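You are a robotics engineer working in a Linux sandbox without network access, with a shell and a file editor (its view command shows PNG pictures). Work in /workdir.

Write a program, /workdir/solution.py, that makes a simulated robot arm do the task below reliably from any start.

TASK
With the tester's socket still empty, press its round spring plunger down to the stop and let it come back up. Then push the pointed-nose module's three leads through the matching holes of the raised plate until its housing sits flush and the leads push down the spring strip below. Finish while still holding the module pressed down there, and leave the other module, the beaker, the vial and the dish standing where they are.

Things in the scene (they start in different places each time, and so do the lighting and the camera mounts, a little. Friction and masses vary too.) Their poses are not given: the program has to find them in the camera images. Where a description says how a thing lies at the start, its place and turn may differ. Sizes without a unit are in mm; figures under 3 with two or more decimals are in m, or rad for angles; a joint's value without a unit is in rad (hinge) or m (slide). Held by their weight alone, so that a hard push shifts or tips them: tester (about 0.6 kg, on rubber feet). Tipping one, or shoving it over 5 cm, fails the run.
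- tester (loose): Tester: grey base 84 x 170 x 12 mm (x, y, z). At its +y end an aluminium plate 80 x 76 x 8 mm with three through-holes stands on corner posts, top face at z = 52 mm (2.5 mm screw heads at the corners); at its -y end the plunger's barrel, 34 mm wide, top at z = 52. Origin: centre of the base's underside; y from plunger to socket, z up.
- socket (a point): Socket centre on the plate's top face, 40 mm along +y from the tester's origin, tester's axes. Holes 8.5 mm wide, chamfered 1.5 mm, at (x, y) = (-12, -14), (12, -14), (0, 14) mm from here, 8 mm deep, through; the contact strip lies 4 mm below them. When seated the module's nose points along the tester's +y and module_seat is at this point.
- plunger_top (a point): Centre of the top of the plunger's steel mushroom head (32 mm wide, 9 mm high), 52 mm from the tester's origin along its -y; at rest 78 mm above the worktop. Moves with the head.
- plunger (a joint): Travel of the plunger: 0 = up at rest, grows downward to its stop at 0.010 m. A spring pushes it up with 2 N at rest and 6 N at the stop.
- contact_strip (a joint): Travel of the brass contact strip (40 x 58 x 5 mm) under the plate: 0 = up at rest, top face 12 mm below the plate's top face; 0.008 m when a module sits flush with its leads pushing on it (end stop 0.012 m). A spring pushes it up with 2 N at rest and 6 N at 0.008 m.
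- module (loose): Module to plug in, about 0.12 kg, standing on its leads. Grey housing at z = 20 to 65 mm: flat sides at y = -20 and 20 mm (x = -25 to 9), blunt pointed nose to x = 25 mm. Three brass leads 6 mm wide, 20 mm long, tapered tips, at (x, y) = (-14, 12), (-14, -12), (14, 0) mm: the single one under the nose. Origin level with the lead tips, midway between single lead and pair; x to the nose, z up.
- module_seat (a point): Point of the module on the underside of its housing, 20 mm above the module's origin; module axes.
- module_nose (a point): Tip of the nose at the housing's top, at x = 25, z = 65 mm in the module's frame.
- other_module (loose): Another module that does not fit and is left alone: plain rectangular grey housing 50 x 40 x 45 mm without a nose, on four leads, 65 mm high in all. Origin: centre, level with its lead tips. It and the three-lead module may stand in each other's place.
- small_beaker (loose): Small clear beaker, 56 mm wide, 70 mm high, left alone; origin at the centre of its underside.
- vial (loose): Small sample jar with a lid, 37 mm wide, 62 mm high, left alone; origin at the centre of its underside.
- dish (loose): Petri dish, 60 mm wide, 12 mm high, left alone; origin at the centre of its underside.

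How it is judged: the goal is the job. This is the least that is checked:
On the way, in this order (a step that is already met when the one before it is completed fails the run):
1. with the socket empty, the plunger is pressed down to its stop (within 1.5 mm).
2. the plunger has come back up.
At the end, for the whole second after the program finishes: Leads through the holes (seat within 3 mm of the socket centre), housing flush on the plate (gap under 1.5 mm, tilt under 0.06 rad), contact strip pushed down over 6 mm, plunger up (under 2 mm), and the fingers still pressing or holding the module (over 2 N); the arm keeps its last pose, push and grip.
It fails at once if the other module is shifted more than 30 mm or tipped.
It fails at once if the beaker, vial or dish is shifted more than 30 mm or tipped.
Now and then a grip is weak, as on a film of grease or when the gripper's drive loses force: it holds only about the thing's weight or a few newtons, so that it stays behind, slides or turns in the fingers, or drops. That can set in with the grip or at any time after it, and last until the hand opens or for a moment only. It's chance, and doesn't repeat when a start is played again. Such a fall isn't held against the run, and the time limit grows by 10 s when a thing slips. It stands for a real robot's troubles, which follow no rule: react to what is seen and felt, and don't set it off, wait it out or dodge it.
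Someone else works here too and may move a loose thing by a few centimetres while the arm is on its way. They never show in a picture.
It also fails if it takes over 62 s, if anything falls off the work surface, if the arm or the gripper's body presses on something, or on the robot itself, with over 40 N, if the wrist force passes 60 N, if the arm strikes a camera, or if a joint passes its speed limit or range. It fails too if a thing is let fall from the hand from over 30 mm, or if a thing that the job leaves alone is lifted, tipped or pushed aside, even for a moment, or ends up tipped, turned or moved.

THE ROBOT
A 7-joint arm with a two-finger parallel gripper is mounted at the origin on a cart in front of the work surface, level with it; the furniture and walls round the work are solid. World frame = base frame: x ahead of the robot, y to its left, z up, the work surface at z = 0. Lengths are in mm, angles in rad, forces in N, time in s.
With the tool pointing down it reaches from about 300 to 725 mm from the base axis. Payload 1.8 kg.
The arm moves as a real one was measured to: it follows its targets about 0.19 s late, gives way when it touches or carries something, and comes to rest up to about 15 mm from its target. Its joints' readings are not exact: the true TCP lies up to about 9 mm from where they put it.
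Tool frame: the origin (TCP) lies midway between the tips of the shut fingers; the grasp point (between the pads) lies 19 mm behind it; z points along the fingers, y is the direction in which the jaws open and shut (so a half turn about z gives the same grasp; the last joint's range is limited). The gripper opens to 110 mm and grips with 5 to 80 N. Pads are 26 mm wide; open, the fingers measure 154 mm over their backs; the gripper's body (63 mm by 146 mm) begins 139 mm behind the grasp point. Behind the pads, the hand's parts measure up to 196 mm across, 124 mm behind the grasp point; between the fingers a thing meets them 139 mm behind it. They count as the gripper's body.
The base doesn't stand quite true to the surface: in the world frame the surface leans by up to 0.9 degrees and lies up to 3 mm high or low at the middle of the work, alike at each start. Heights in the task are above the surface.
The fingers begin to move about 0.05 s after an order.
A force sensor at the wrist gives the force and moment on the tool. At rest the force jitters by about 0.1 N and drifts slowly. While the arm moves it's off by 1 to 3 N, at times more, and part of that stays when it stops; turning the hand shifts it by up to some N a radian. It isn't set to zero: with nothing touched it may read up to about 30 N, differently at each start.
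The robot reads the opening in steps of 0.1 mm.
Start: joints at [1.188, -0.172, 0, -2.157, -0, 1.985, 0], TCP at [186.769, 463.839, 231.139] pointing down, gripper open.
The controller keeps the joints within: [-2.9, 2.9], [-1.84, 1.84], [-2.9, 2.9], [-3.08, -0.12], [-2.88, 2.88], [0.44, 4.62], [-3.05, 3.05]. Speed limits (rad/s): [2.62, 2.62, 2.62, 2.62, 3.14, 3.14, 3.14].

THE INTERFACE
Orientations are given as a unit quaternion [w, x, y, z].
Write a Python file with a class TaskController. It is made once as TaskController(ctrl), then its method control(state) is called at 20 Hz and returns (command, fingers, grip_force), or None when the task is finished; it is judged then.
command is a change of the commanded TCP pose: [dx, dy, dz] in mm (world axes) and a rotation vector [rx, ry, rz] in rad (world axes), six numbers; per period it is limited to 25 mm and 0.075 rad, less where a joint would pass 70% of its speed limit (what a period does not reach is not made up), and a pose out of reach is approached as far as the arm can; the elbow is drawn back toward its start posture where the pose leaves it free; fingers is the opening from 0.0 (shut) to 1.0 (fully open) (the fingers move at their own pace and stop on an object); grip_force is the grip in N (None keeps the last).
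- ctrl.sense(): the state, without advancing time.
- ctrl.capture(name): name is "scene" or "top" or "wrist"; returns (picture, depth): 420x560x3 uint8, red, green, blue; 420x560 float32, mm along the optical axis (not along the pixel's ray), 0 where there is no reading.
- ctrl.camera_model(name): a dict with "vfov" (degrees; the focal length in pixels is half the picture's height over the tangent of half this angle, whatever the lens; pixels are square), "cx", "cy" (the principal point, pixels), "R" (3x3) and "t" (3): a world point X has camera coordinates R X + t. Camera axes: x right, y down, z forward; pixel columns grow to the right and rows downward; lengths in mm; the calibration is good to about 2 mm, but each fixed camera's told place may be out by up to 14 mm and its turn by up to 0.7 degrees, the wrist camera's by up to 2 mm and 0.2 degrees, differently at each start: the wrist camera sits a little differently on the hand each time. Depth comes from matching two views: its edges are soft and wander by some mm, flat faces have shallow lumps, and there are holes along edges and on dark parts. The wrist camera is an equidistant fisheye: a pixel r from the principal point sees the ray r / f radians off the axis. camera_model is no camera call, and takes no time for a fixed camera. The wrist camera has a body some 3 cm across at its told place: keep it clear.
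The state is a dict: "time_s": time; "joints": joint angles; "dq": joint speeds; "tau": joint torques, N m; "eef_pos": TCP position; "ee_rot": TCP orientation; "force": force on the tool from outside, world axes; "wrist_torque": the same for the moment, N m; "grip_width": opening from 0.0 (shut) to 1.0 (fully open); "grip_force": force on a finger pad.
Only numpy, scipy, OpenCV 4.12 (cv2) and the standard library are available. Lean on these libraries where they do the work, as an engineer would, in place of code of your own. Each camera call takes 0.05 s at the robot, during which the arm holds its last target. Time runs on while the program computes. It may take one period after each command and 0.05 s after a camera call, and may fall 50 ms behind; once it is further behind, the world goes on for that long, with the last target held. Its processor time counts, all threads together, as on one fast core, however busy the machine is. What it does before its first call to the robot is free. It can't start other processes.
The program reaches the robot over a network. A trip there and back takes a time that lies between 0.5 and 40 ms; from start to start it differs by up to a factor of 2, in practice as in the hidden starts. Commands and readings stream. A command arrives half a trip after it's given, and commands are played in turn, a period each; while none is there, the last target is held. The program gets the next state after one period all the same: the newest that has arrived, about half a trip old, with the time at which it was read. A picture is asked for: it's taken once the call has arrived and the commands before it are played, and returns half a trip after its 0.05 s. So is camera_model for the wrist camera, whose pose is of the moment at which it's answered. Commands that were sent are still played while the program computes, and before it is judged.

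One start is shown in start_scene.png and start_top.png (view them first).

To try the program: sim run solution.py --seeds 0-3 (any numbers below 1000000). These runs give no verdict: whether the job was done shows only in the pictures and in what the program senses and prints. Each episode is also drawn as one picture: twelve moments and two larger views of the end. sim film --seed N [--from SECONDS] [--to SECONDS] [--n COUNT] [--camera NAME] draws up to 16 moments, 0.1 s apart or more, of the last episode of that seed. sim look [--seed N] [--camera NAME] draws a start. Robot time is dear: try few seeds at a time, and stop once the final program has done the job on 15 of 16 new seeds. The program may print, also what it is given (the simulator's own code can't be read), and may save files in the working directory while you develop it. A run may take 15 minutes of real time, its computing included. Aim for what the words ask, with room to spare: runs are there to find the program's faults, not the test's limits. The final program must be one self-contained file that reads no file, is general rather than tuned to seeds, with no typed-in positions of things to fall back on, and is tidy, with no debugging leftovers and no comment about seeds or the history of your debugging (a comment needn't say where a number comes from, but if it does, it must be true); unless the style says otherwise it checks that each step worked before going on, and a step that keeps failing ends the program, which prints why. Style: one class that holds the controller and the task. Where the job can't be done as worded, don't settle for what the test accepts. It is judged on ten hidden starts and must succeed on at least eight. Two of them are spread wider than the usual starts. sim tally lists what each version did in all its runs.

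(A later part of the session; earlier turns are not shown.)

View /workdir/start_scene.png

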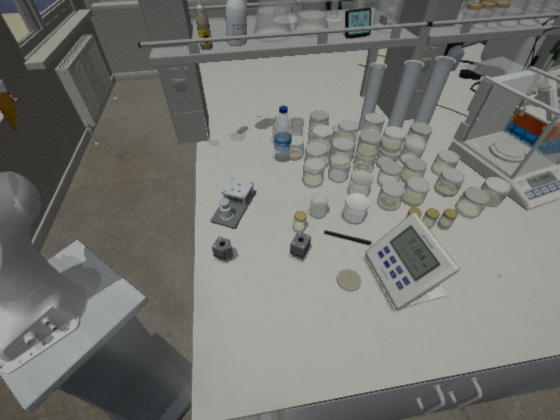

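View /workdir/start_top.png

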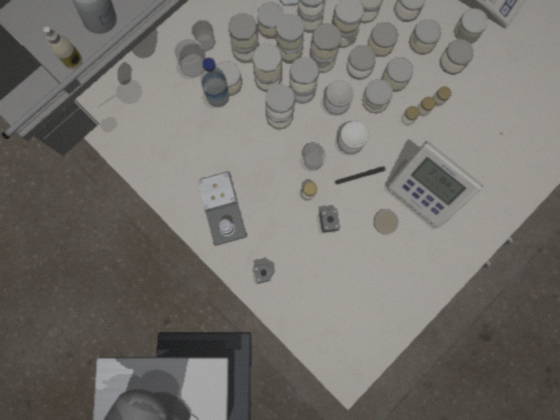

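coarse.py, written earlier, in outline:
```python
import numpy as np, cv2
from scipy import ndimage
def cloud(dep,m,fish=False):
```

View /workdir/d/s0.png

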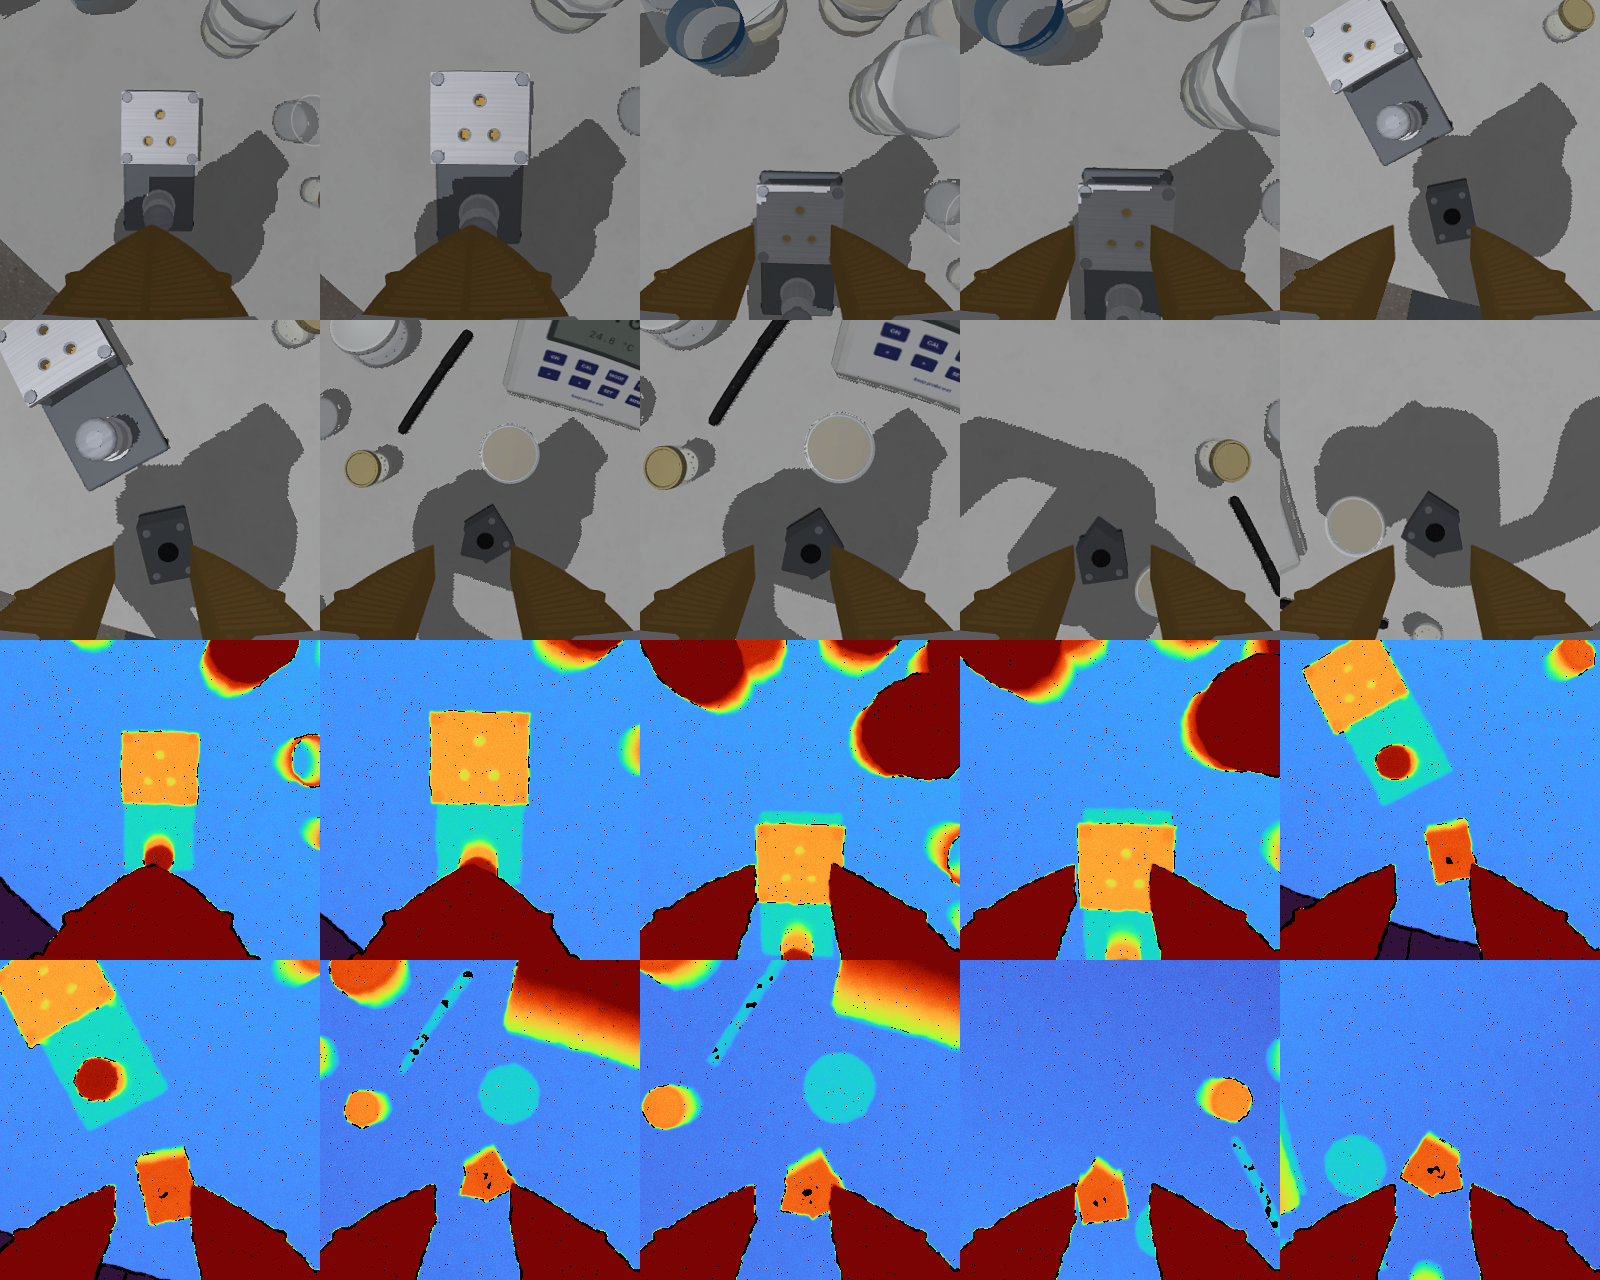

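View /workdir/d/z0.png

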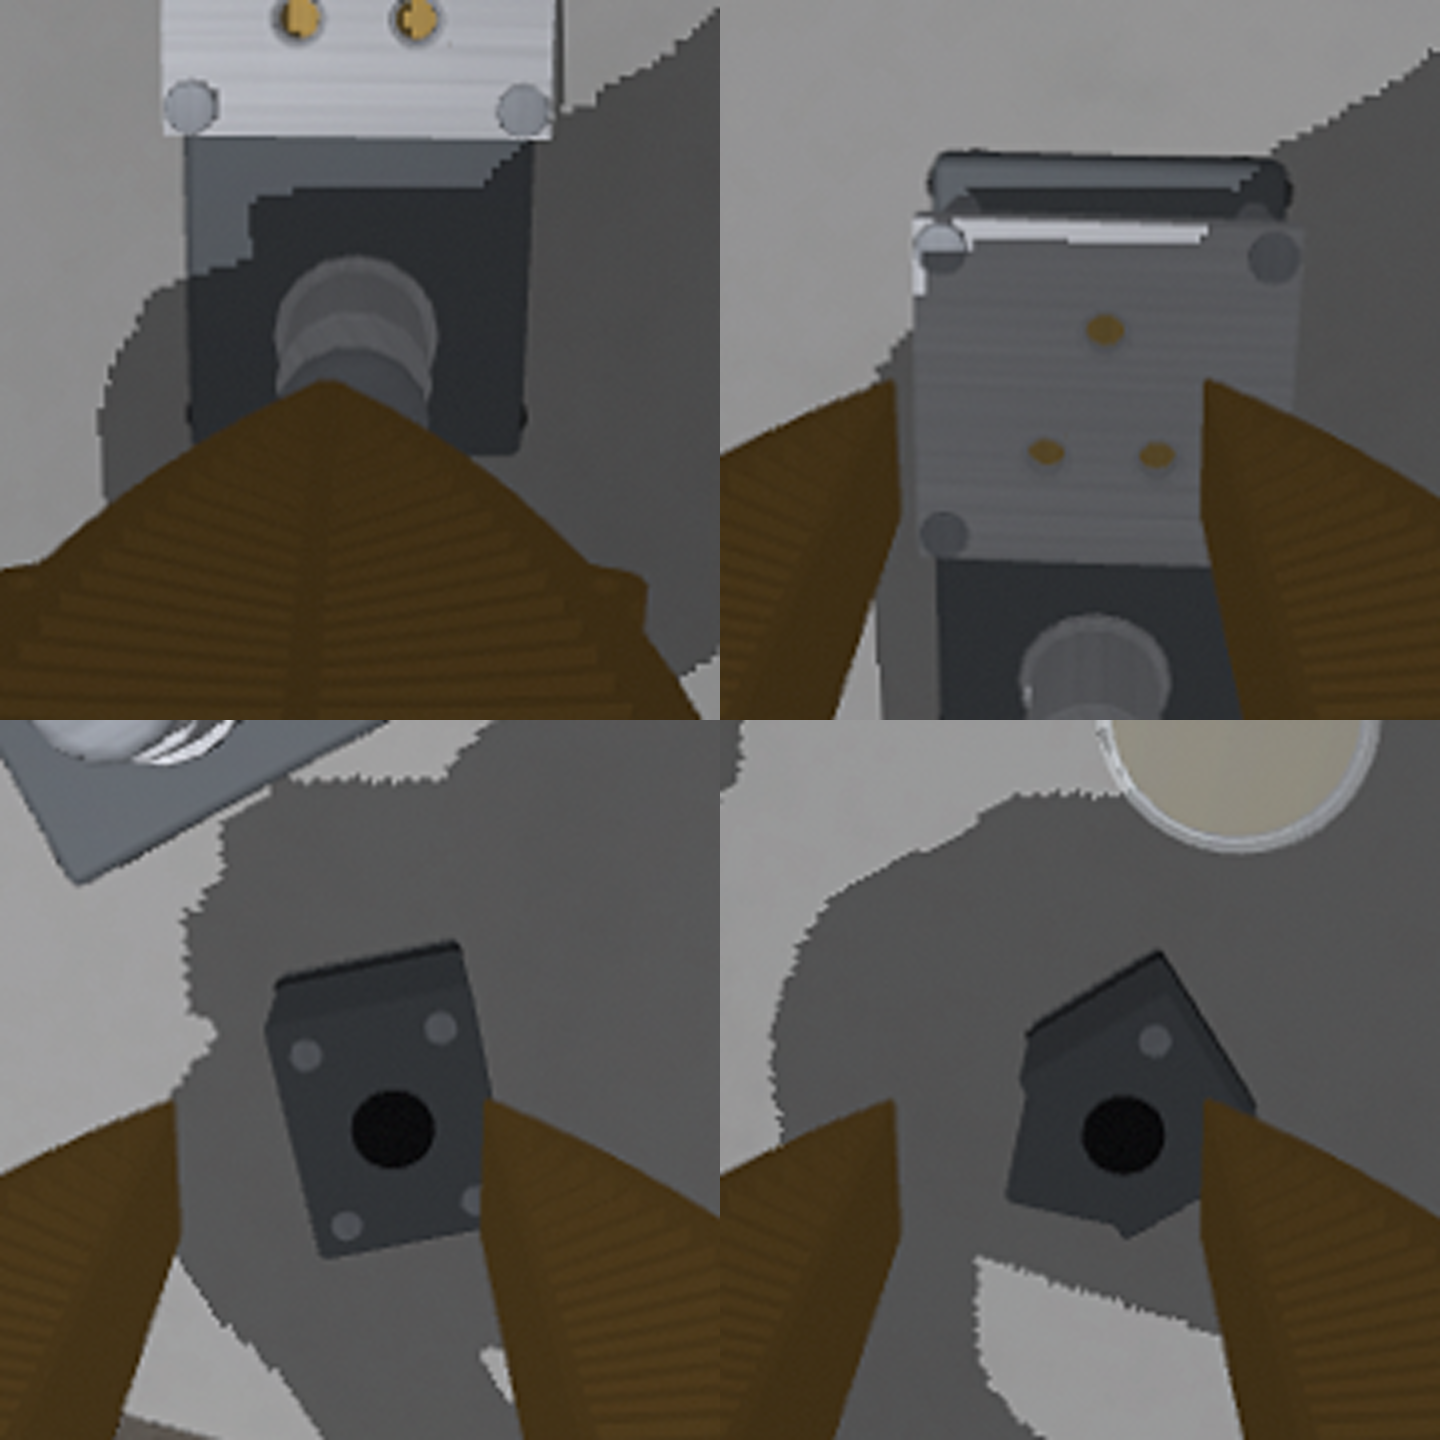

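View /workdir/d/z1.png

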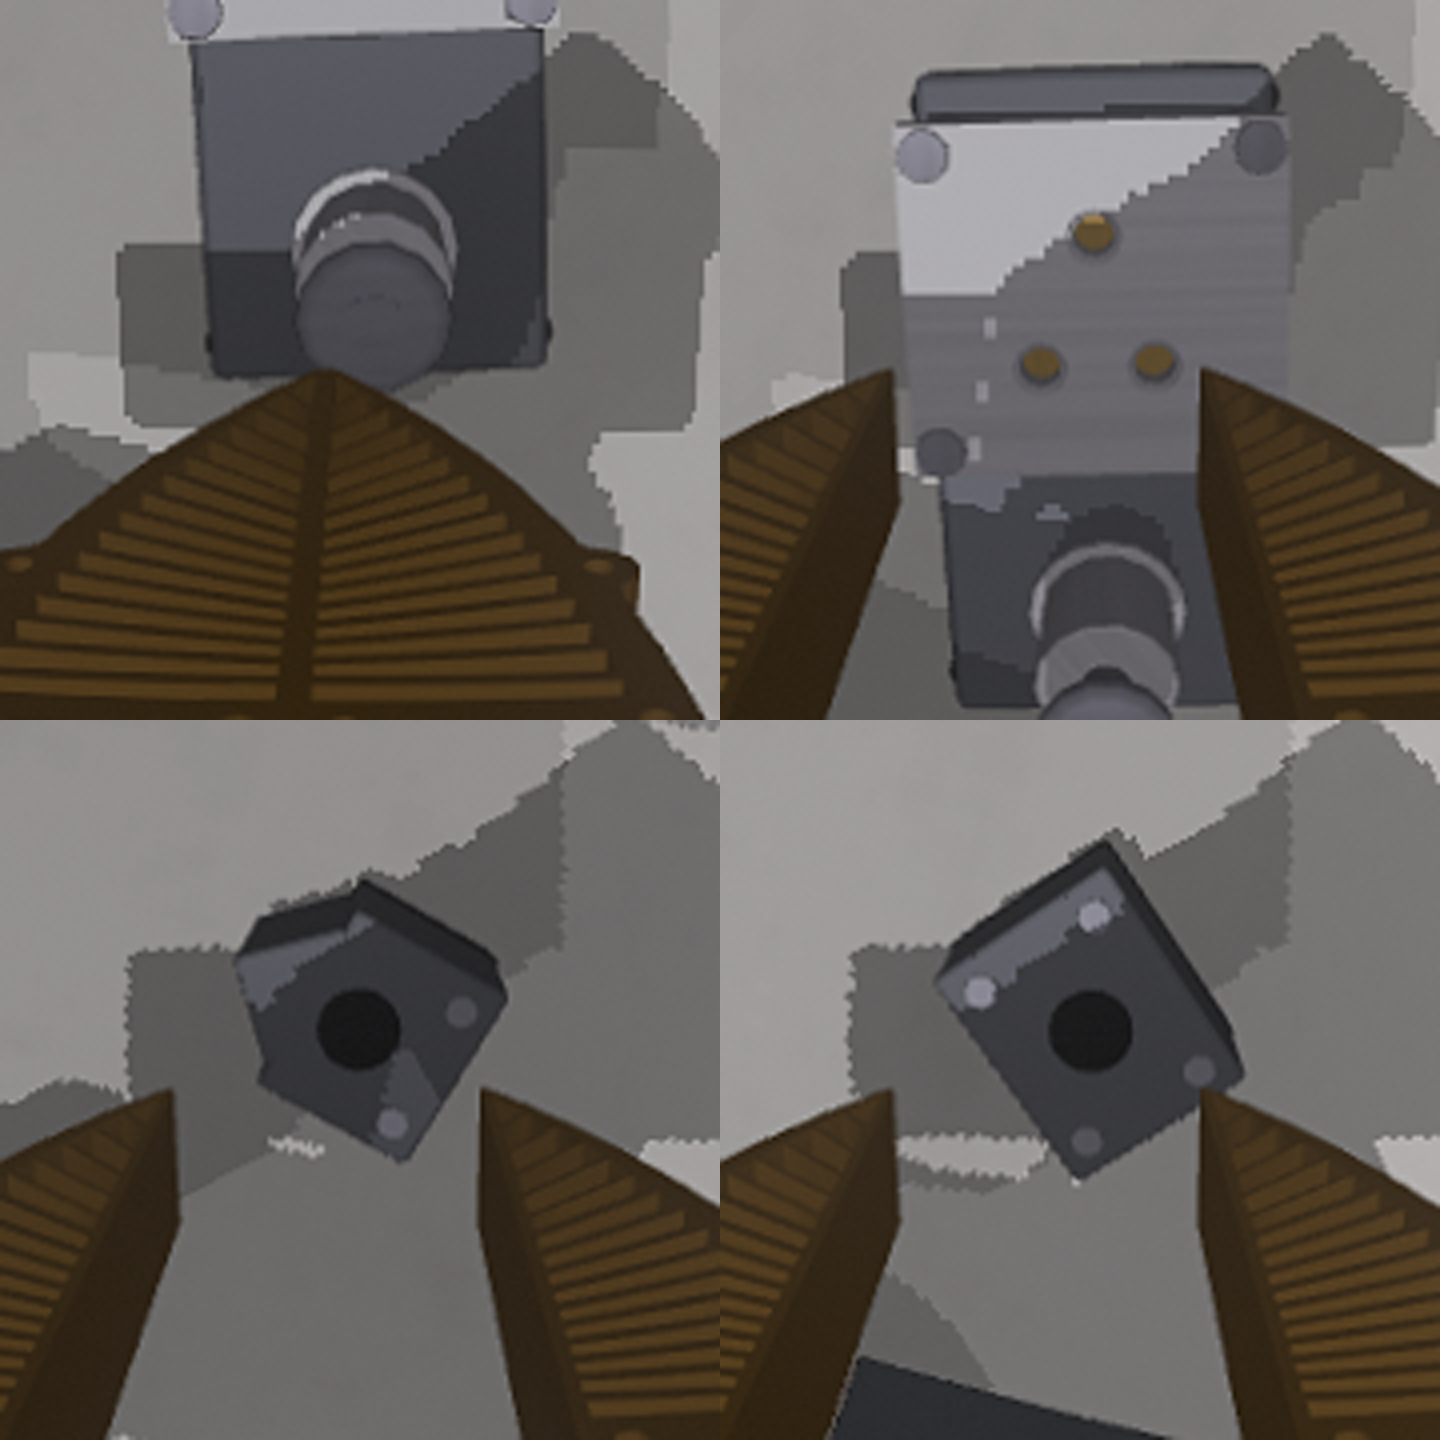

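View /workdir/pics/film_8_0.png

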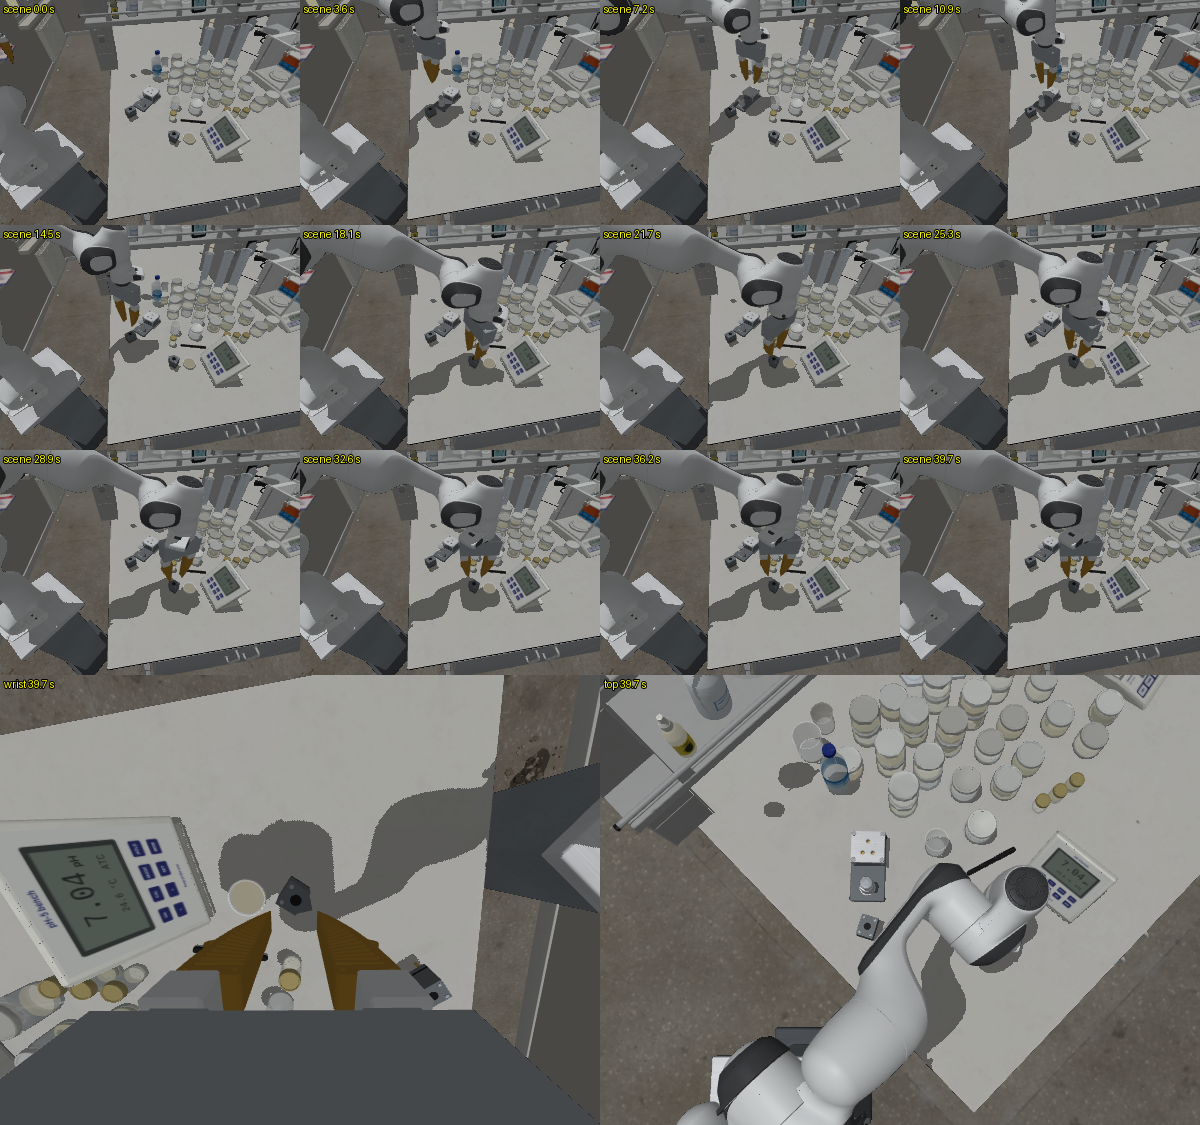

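```bash
cd /workdir; cat > kin.py <<'E'
import numpy as np
from scipy.spatial.transform import Rotation as Ro
DH=[(0,333,0),(0,0,-np.pi/2),(0,316,np.pi/2),(82.5,0,np.pi/2),(-82.5,384,-np.pi/2),(0,0,np.pi/2),(88,0,np.pi/2)]
def fk(q,L=0):
    T=np.eye(4);Z=[];O=[]
    for (a,d,al),t in zip(DH,q):
        ca,sa,c,s=np.cos(al),np.sin(al),np.cos(t),np.sin(t)
        T=T@np.array([[c,-s,0,a],[s*ca,c*ca,-sa,-d*sa],[s*sa,c*sa,ca,d*ca],[0,0,0,1]]);Z.append(T[:3,2]);O.append(T[:3,3])
    p=T[:3,3]+T[:3,2]*L;Z=np.array(Z)
    return p,T[:3,:3],np.r_[np.cross(Z,p-np.array(O)).T,Z.T]
E
cat > v4.py <<'E'
import pickle,glob,cv2,numpy as np
from kin import *
np.set_printoptions(precision=3,suppress=True,linewidth=190)
log,sh=pickle.load(open(sorted(glob.glob('d/q*.pkl'))[1],'rb'))
for i in (0,200,500):
  st=log[i][0];p,R,J=fk(st['joints']);print(R.T@(st['eef_pos']-p),(Ro.from_matrix(R).inv()*Ro.from_quat(st['ee_rot'],scalar_first=True)).as_rotvec())
for st,p,r in log[-165::5]: print(round(st['time_s'],2),p-st['eef_pos'],(Ro.from_rotvec(r)*Ro.from_quat(st['ee_rot'],scalar_first=True).inv()).as_rotvec()*1000,st['tau'])
E
python3 v4.py
```

```text
[ -0.   -0.  348.3] [ 0. -0. -0.]
[ -0.   -0.  348.3] [0. 0. 0.]
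[  0.   -0.  348.3] [0. 0. 0.]
30.2 [-3.324  5.233  6.279] [ 12.784   3.854 -19.601] [ -0.157 -26.762  -1.763  22.891   1.378   1.821   0.338]
30.55 [-2.593  6.041  6.258] [ 12.187   4.26  -17.116] [  0.2   -26.773  -1.573  22.893   1.296   1.82    0.336]
30.8 [-1.808  5.712  6.241] [ 11.709   4.608 -17.272] [  0.183 -26.717  -1.64   23.037   1.244   1.852   0.348]
31.05 [-1.385  5.069  6.121] [ 11.223   5.283 -17.103] [  0.17  -26.604  -1.627  23.12    1.182   1.846   0.348]
31.3 [-1.324  4.75   5.628] [ 11.226   6.664 -16.778] [  0.162 -26.446  -1.607  23.107   1.131   1.826   0.336]
31.55 [-1.199  4.433  5.12 ] [ 11.16    7.841 -16.462] [  0.171 -26.306  -1.578  23.128   1.093   1.835   0.354]
31.8 [-1.048  4.099  4.593] [ 11.057   8.873 -16.185] [  0.169 -26.153  -1.573  23.132   1.039   1.834   0.348]
32.05 [-0.855  3.782  4.091] [ 10.94    9.814 -15.848] [  0.165 -26.007  -1.55   23.163   0.995   1.839   0.343]
32.3 [-0.67   3.477  3.569] [ 10.895  10.762 -15.623] [  0.169 -25.852  -1.533  23.18    0.962   1.839   0.345]
32.55 [-0.668  3.368  3.062] [ 10.865  11.631 -15.429] [  0.175 -25.694  -1.523  23.206   0.919   1.833   0.348]
32.8 [-1.289  3.87   2.784] [ 10.667  12.163 -15.236] [  0.189 -25.74   -1.488  23.135   0.89    1.847   0.351]
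33.05 [-1.691  3.96   2.808] [ 10.129  12.044 -15.149] [  0.163 -25.808  -1.506  23.043   0.886   1.834   0.356]
33.3 [-2.097  4.084  2.834] [  9.641  11.936 -15.07 ] [  0.161 -25.864  -1.485  22.94    0.854   1.846   0.35 ]
33.55 [-2.467  4.227  2.861] [  9.149  11.783 -14.96 ] [  0.17  -25.926  -1.485  22.855   0.847   1.836   0.349]
33.8 [-2.841  4.367  2.887] [  8.683  11.639 -14.86 ] [  0.166 -25.993  -1.467  22.754   0.836   1.832   0.348]
34.05 [-3.227  4.495  2.919] [  8.26   11.483 -14.796] [  0.178 -26.055  -1.454  22.667   0.826   1.824   0.357]
34.3 [-3.584  4.658  2.961] [  7.84   11.272 -14.706] [  0.172 -26.116  -1.45   22.573   0.812   1.831   0.358]
34.55 [-3.953  4.607  3.186] [  7.426  11.099 -14.603] [  0.183 -26.185  -1.448  22.481   0.794   1.834   0.355]
34.8 [-4.13   3.938  4.237] [  6.921  10.759 -14.579] [  0.135 -26.407  -1.484  22.66    0.785   1.828   0.344]
35.05 [-3.93   3.81   5.292] [  6.297  10.348 -14.393] [  0.182 -26.677  -1.427  22.883   0.766   1.825   0.347]
35.3 [-3.766  3.631  6.342] [  5.698   9.922 -14.353] [  0.177 -26.921  -1.425  23.103   0.744   1.824   0.352]
35.55 [-3.647  3.459  7.289] [  5.079   9.401 -14.292] [  0.168 -27.137  -1.41   23.228   0.725   1.824   0.347]
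35.8 [-3.865  3.515  7.67 ] [  4.584   9.067 -14.203] [  0.171 -27.262  -1.415  23.206   0.719   1.83    0.348]
36.05 [-4.027  3.563  7.8  ] [  4.279   8.96  -14.088] [  0.175 -27.26   -1.412  23.237   0.708   1.827   0.344]
36.3 [-4.078  3.534  7.773] [  4.145   9.051 -14.03 ] [  0.178 -27.21   -1.397  23.265   0.693   1.822   0.337]
36.55 [-4.308  3.284  7.352] [  4.014   9.139 -13.941] [  0.174 -27.196  -1.412  23.304   0.682   1.824   0.341]
36.8 [-5.176  2.602  5.802] [  3.995   9.487 -13.129] [  0.121 -27.011  -1.45   23.105   0.634   1.848   0.292]
37.05 [-5.551  2.635  4.803] [  3.678   9.678 -10.355] [  0.147 -26.817  -1.388  22.835   0.59    1.849   0.221]
37.3 [-5.973  2.563  3.795] [ 3.392  9.871 -7.873] [  0.103 -26.621  -1.383  22.572   0.549   1.873   0.173]
37.55 [-6.424  2.447  2.797] [ 3.117 10.036 -5.471] [  0.046 -26.428  -1.369  22.308   0.495   1.91    0.107]
37.8 [-6.904  2.313  1.784] [ 2.846 10.249 -3.138] [ -0.013 -26.204  -1.361  22.039   0.454   1.923   0.048]
38.05 [-7.355  2.17   0.796] [ 2.565 10.389 -0.789] [ -0.086 -26.015  -1.35   21.795   0.41    1.944  -0.01 ]
38.3 [-7.698  1.922 -0.079] [ 2.178 10.324  1.449] [ -0.176 -25.879  -1.344  21.64    0.376   1.998  -0.08 ]
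```

```bash
cd /workdir; cat > v5.py <<'E'
import pickle,glob,cv2,numpy as np
from coarse import cloud
from scipy import ndimage
np.set_printoptions(precision=2,suppress=True,linewidth=170)
def proj(X,m):
    f=210/np.tan(np.radians(m['vfov']/2));c=X@m['R'].T+m['t'];r=np.hypot(c[...,0],c[...,1]);k=f*np.arctan2(r,c[...,2])/r
    return c[...,0]*k+m['cx'],c[...,1]*k+m['cy']
def plane(Q,tols):
    A=np.c_[Q[:,:2]-Q[:,:2].mean(0),np.ones(len(Q))];c=np.array([0,0,np.median(Q[:,2])])
    for tol in tols:
        k=abs(A@c-Q[:,2])<tol;c=np.linalg.lstsq(A[k],Q[k,2],rcond=None)[0]
    sd=np.std((A@c-Q[:,2])[k]);c[2]-=c[:2]@Q[:,:2].mean(0);return c,sd
ims=[]
for j,f in enumerate(sorted(glob.glob('d/q*.pkl'))):
    log,sh=pickle.load(open(f,'rb'))
    for tag,st,(im,dep),m in sh:
        P=cloud(dep,m,True);near=(dep>0)&(np.linalg.norm(P[...,:2]-st['eef_pos'][:2],axis=2)<160)
        c,sd=plane(P[near&(abs(P[...,2])<20)],(8,4,2,2));H=P[...,2]-P[...,:2]@c[:2]-c[2]
        h=65 if tag=='m' else 52
        k=near&(abs(H-h)<3)
        lab,n=ndimage.label(ndimage.binary_closing(k));i=np.argmax(np.bincount(lab.ravel())[1:]*[(np.linalg.norm(P[(lab==a+1)&k][:,:2].mean(0)-st['eef_pos'][:2])<(40 if tag=='m' else 120)) if ((lab==a+1)&k).any() else 0 for a in range(n)])+1
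        k=ndimage.binary_erosion(lab==i,iterations=4)&k
        c2,sd2=plane(P[k],(2,1.5,1.5));ce=P[k].mean(0)
        print(tag,st['eef_pos'],'table',c[:2]*1000,round(c@[*ce[:2],1],2),round(sd,2),'top',c2[:2]*1000,round(sd2,2),round(np.median(H[k]),2),ce)
        if tag=='m':
            g=(np.arange(400)-200)/5;X,Y=np.meshgrid(g+ce[0],-g+ce[1]);W=np.dstack([X,Y,X*c[0]+Y*c[1]+c[2]+np.median(H[k])])
            u,v=proj(W,m);o=cv2.remap(im,u.astype('f4'),v.astype('f4'),cv2.INTER_CUBIC);o=cv2.convertScaleAbs(o,alpha=2.)
            mk=cv2.remap((abs(H-h)<3).astype('u1'),u.astype('f4'),v.astype('f4'),cv2.INTER_NEAREST)
            cs,_=cv2.findContours(mk,cv2.RETR_EXTERNAL,cv2.CHAIN_APPROX_NONE);cv2.drawContours(o,cs,-1,(255,0,0))
            ims.append(o)
cv2.imwrite('d/a.png',np.vstack([np.hstack(ims[i:i+4]) for i in (0,4,8)])[...,::-1])
E
python3 v5.py
```

View /workdir/d/a.png

```text
t [ 563.3  -202.15  177.93] table [ 7.08 -6.6 ] 10.06 0.77 top [ 8.08 -5.5 ] 0.68 52.12 [ 646.51 -207.78   62.21]
t [ 558.1  -201.02  105.96] table [ 7.69 -5.34] 9.65 0.72 top [ 7.36 -4.89] 0.65 52.07 [ 646.61 -205.3    61.77]
t [ 654.3  -202.03  128.78] table [ 8.49 -6.62] 10.05 0.74 top [10.98 -5.38] 0.63 51.99 [ 650.99 -203.35   62.07]
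t [ 650.51 -197.04  100.12] table [ 8.18 -7.89] 9.71 0.73 top [10.6  -9.16] 0.62 52.06 [ 652.24 -201.16   61.8 ]
m [ 462.38 -196.86  139.96] table [ 7.09 -8.82] 8.69 0.75 top [ 17.86 -11.45] 0.67 64.83 [ 457.37 -210.53   73.53]
m [ 458.62 -197.05   88.65] table [ 7.84 -6.54] 8.24 0.72 top [ 13.13 -10.01] 0.66 64.65 [ 457.34 -208.13   72.92]
m [ 460.88 -473.19  139.14] table [-0.7  -7.71] 6.71 0.75 top [ 14.15 -10.66] 0.68 64.73 [ 455.24 -483.59   71.49]
m [ 459.78 -468.09   87.88] table [-0.34 -7.53] 6.27 0.72 top [  1.15 -23.39] 0.62 64.61 [ 457.5  -481.1    70.88]
m [ 464.36 -472.24  104.41] table [ -5.97 -12.5 ] 6.64 0.72 top [-3.9  -9.53] 0.65 64.67 [ 454.02 -479.58   71.31]
m [ 463.21 -473.98  107.13] table [ -0.51 -11.81] 6.34 0.73 top [  3.66 -12.11] 0.63 64.64 [ 452.58 -483.76   70.98]
t [607.42 -72.17 178.07] table [11.21 -7.22] 7.95 0.78 top [ 9.46 -7.01] 0.68 52.29 [712.74 -77.68  60.26]
t [602.61 -71.12 105.97] table [11.76 -5.88] 7.87 0.72 top [11.77 -8.11] 0.66 52.35 [711.72 -74.53  60.24]
t [700.32 -70.85 128.88] table [12.04 -7.32] 7.88 0.75 top [14.14 -7.85] 0.63 52.36 [715.86 -74.37  60.26]
t [695.42 -68.56 100.1 ] table [12.07 -8.48] 7.71 0.72 top [14.1  -7.83] 0.62 52.35 [716.15 -74.45  60.07]
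m [ 425.1  -395.27  138.09] table [-1.39 -9.75] 2.83 0.75 top [ -6.48 -15.84] 0.68 65.05 [ 435.86 -408.48   67.9 ]
m [ 422.14 -391.49   88.6 ] table [-0.32 -8.67] 2.71 0.71 top [-14.03  -8.63] 0.65 65.09 [ 437.1  -406.79   67.81]
m [ 389.58 -246.35  140.53] table [  1.62 -10.61] 3.86 0.75 top [ -3.54 -17.65] 0.67 65.05 [ 400.62 -263.27   68.92]
m [ 386.78 -244.8    89.1 ] table [ 3.04 -8.71] 3.68 0.72 top [-1.12 -8.59] 0.64 65.09 [ 402.91 -260.57   68.79]
m [ 394.37 -247.08  103.37] table [ 2.09 -9.78] 3.81 0.72 top [ 6.22 -7.37] 0.65 65.02 [ 398.52 -257.64   68.82]
m [ 390.4  -253.04  103.72] table [  2.9  -10.62] 3.77 0.73 top [ -0.15 -11.63] 0.66 65.04 [ 395.78 -262.93   68.81]
```

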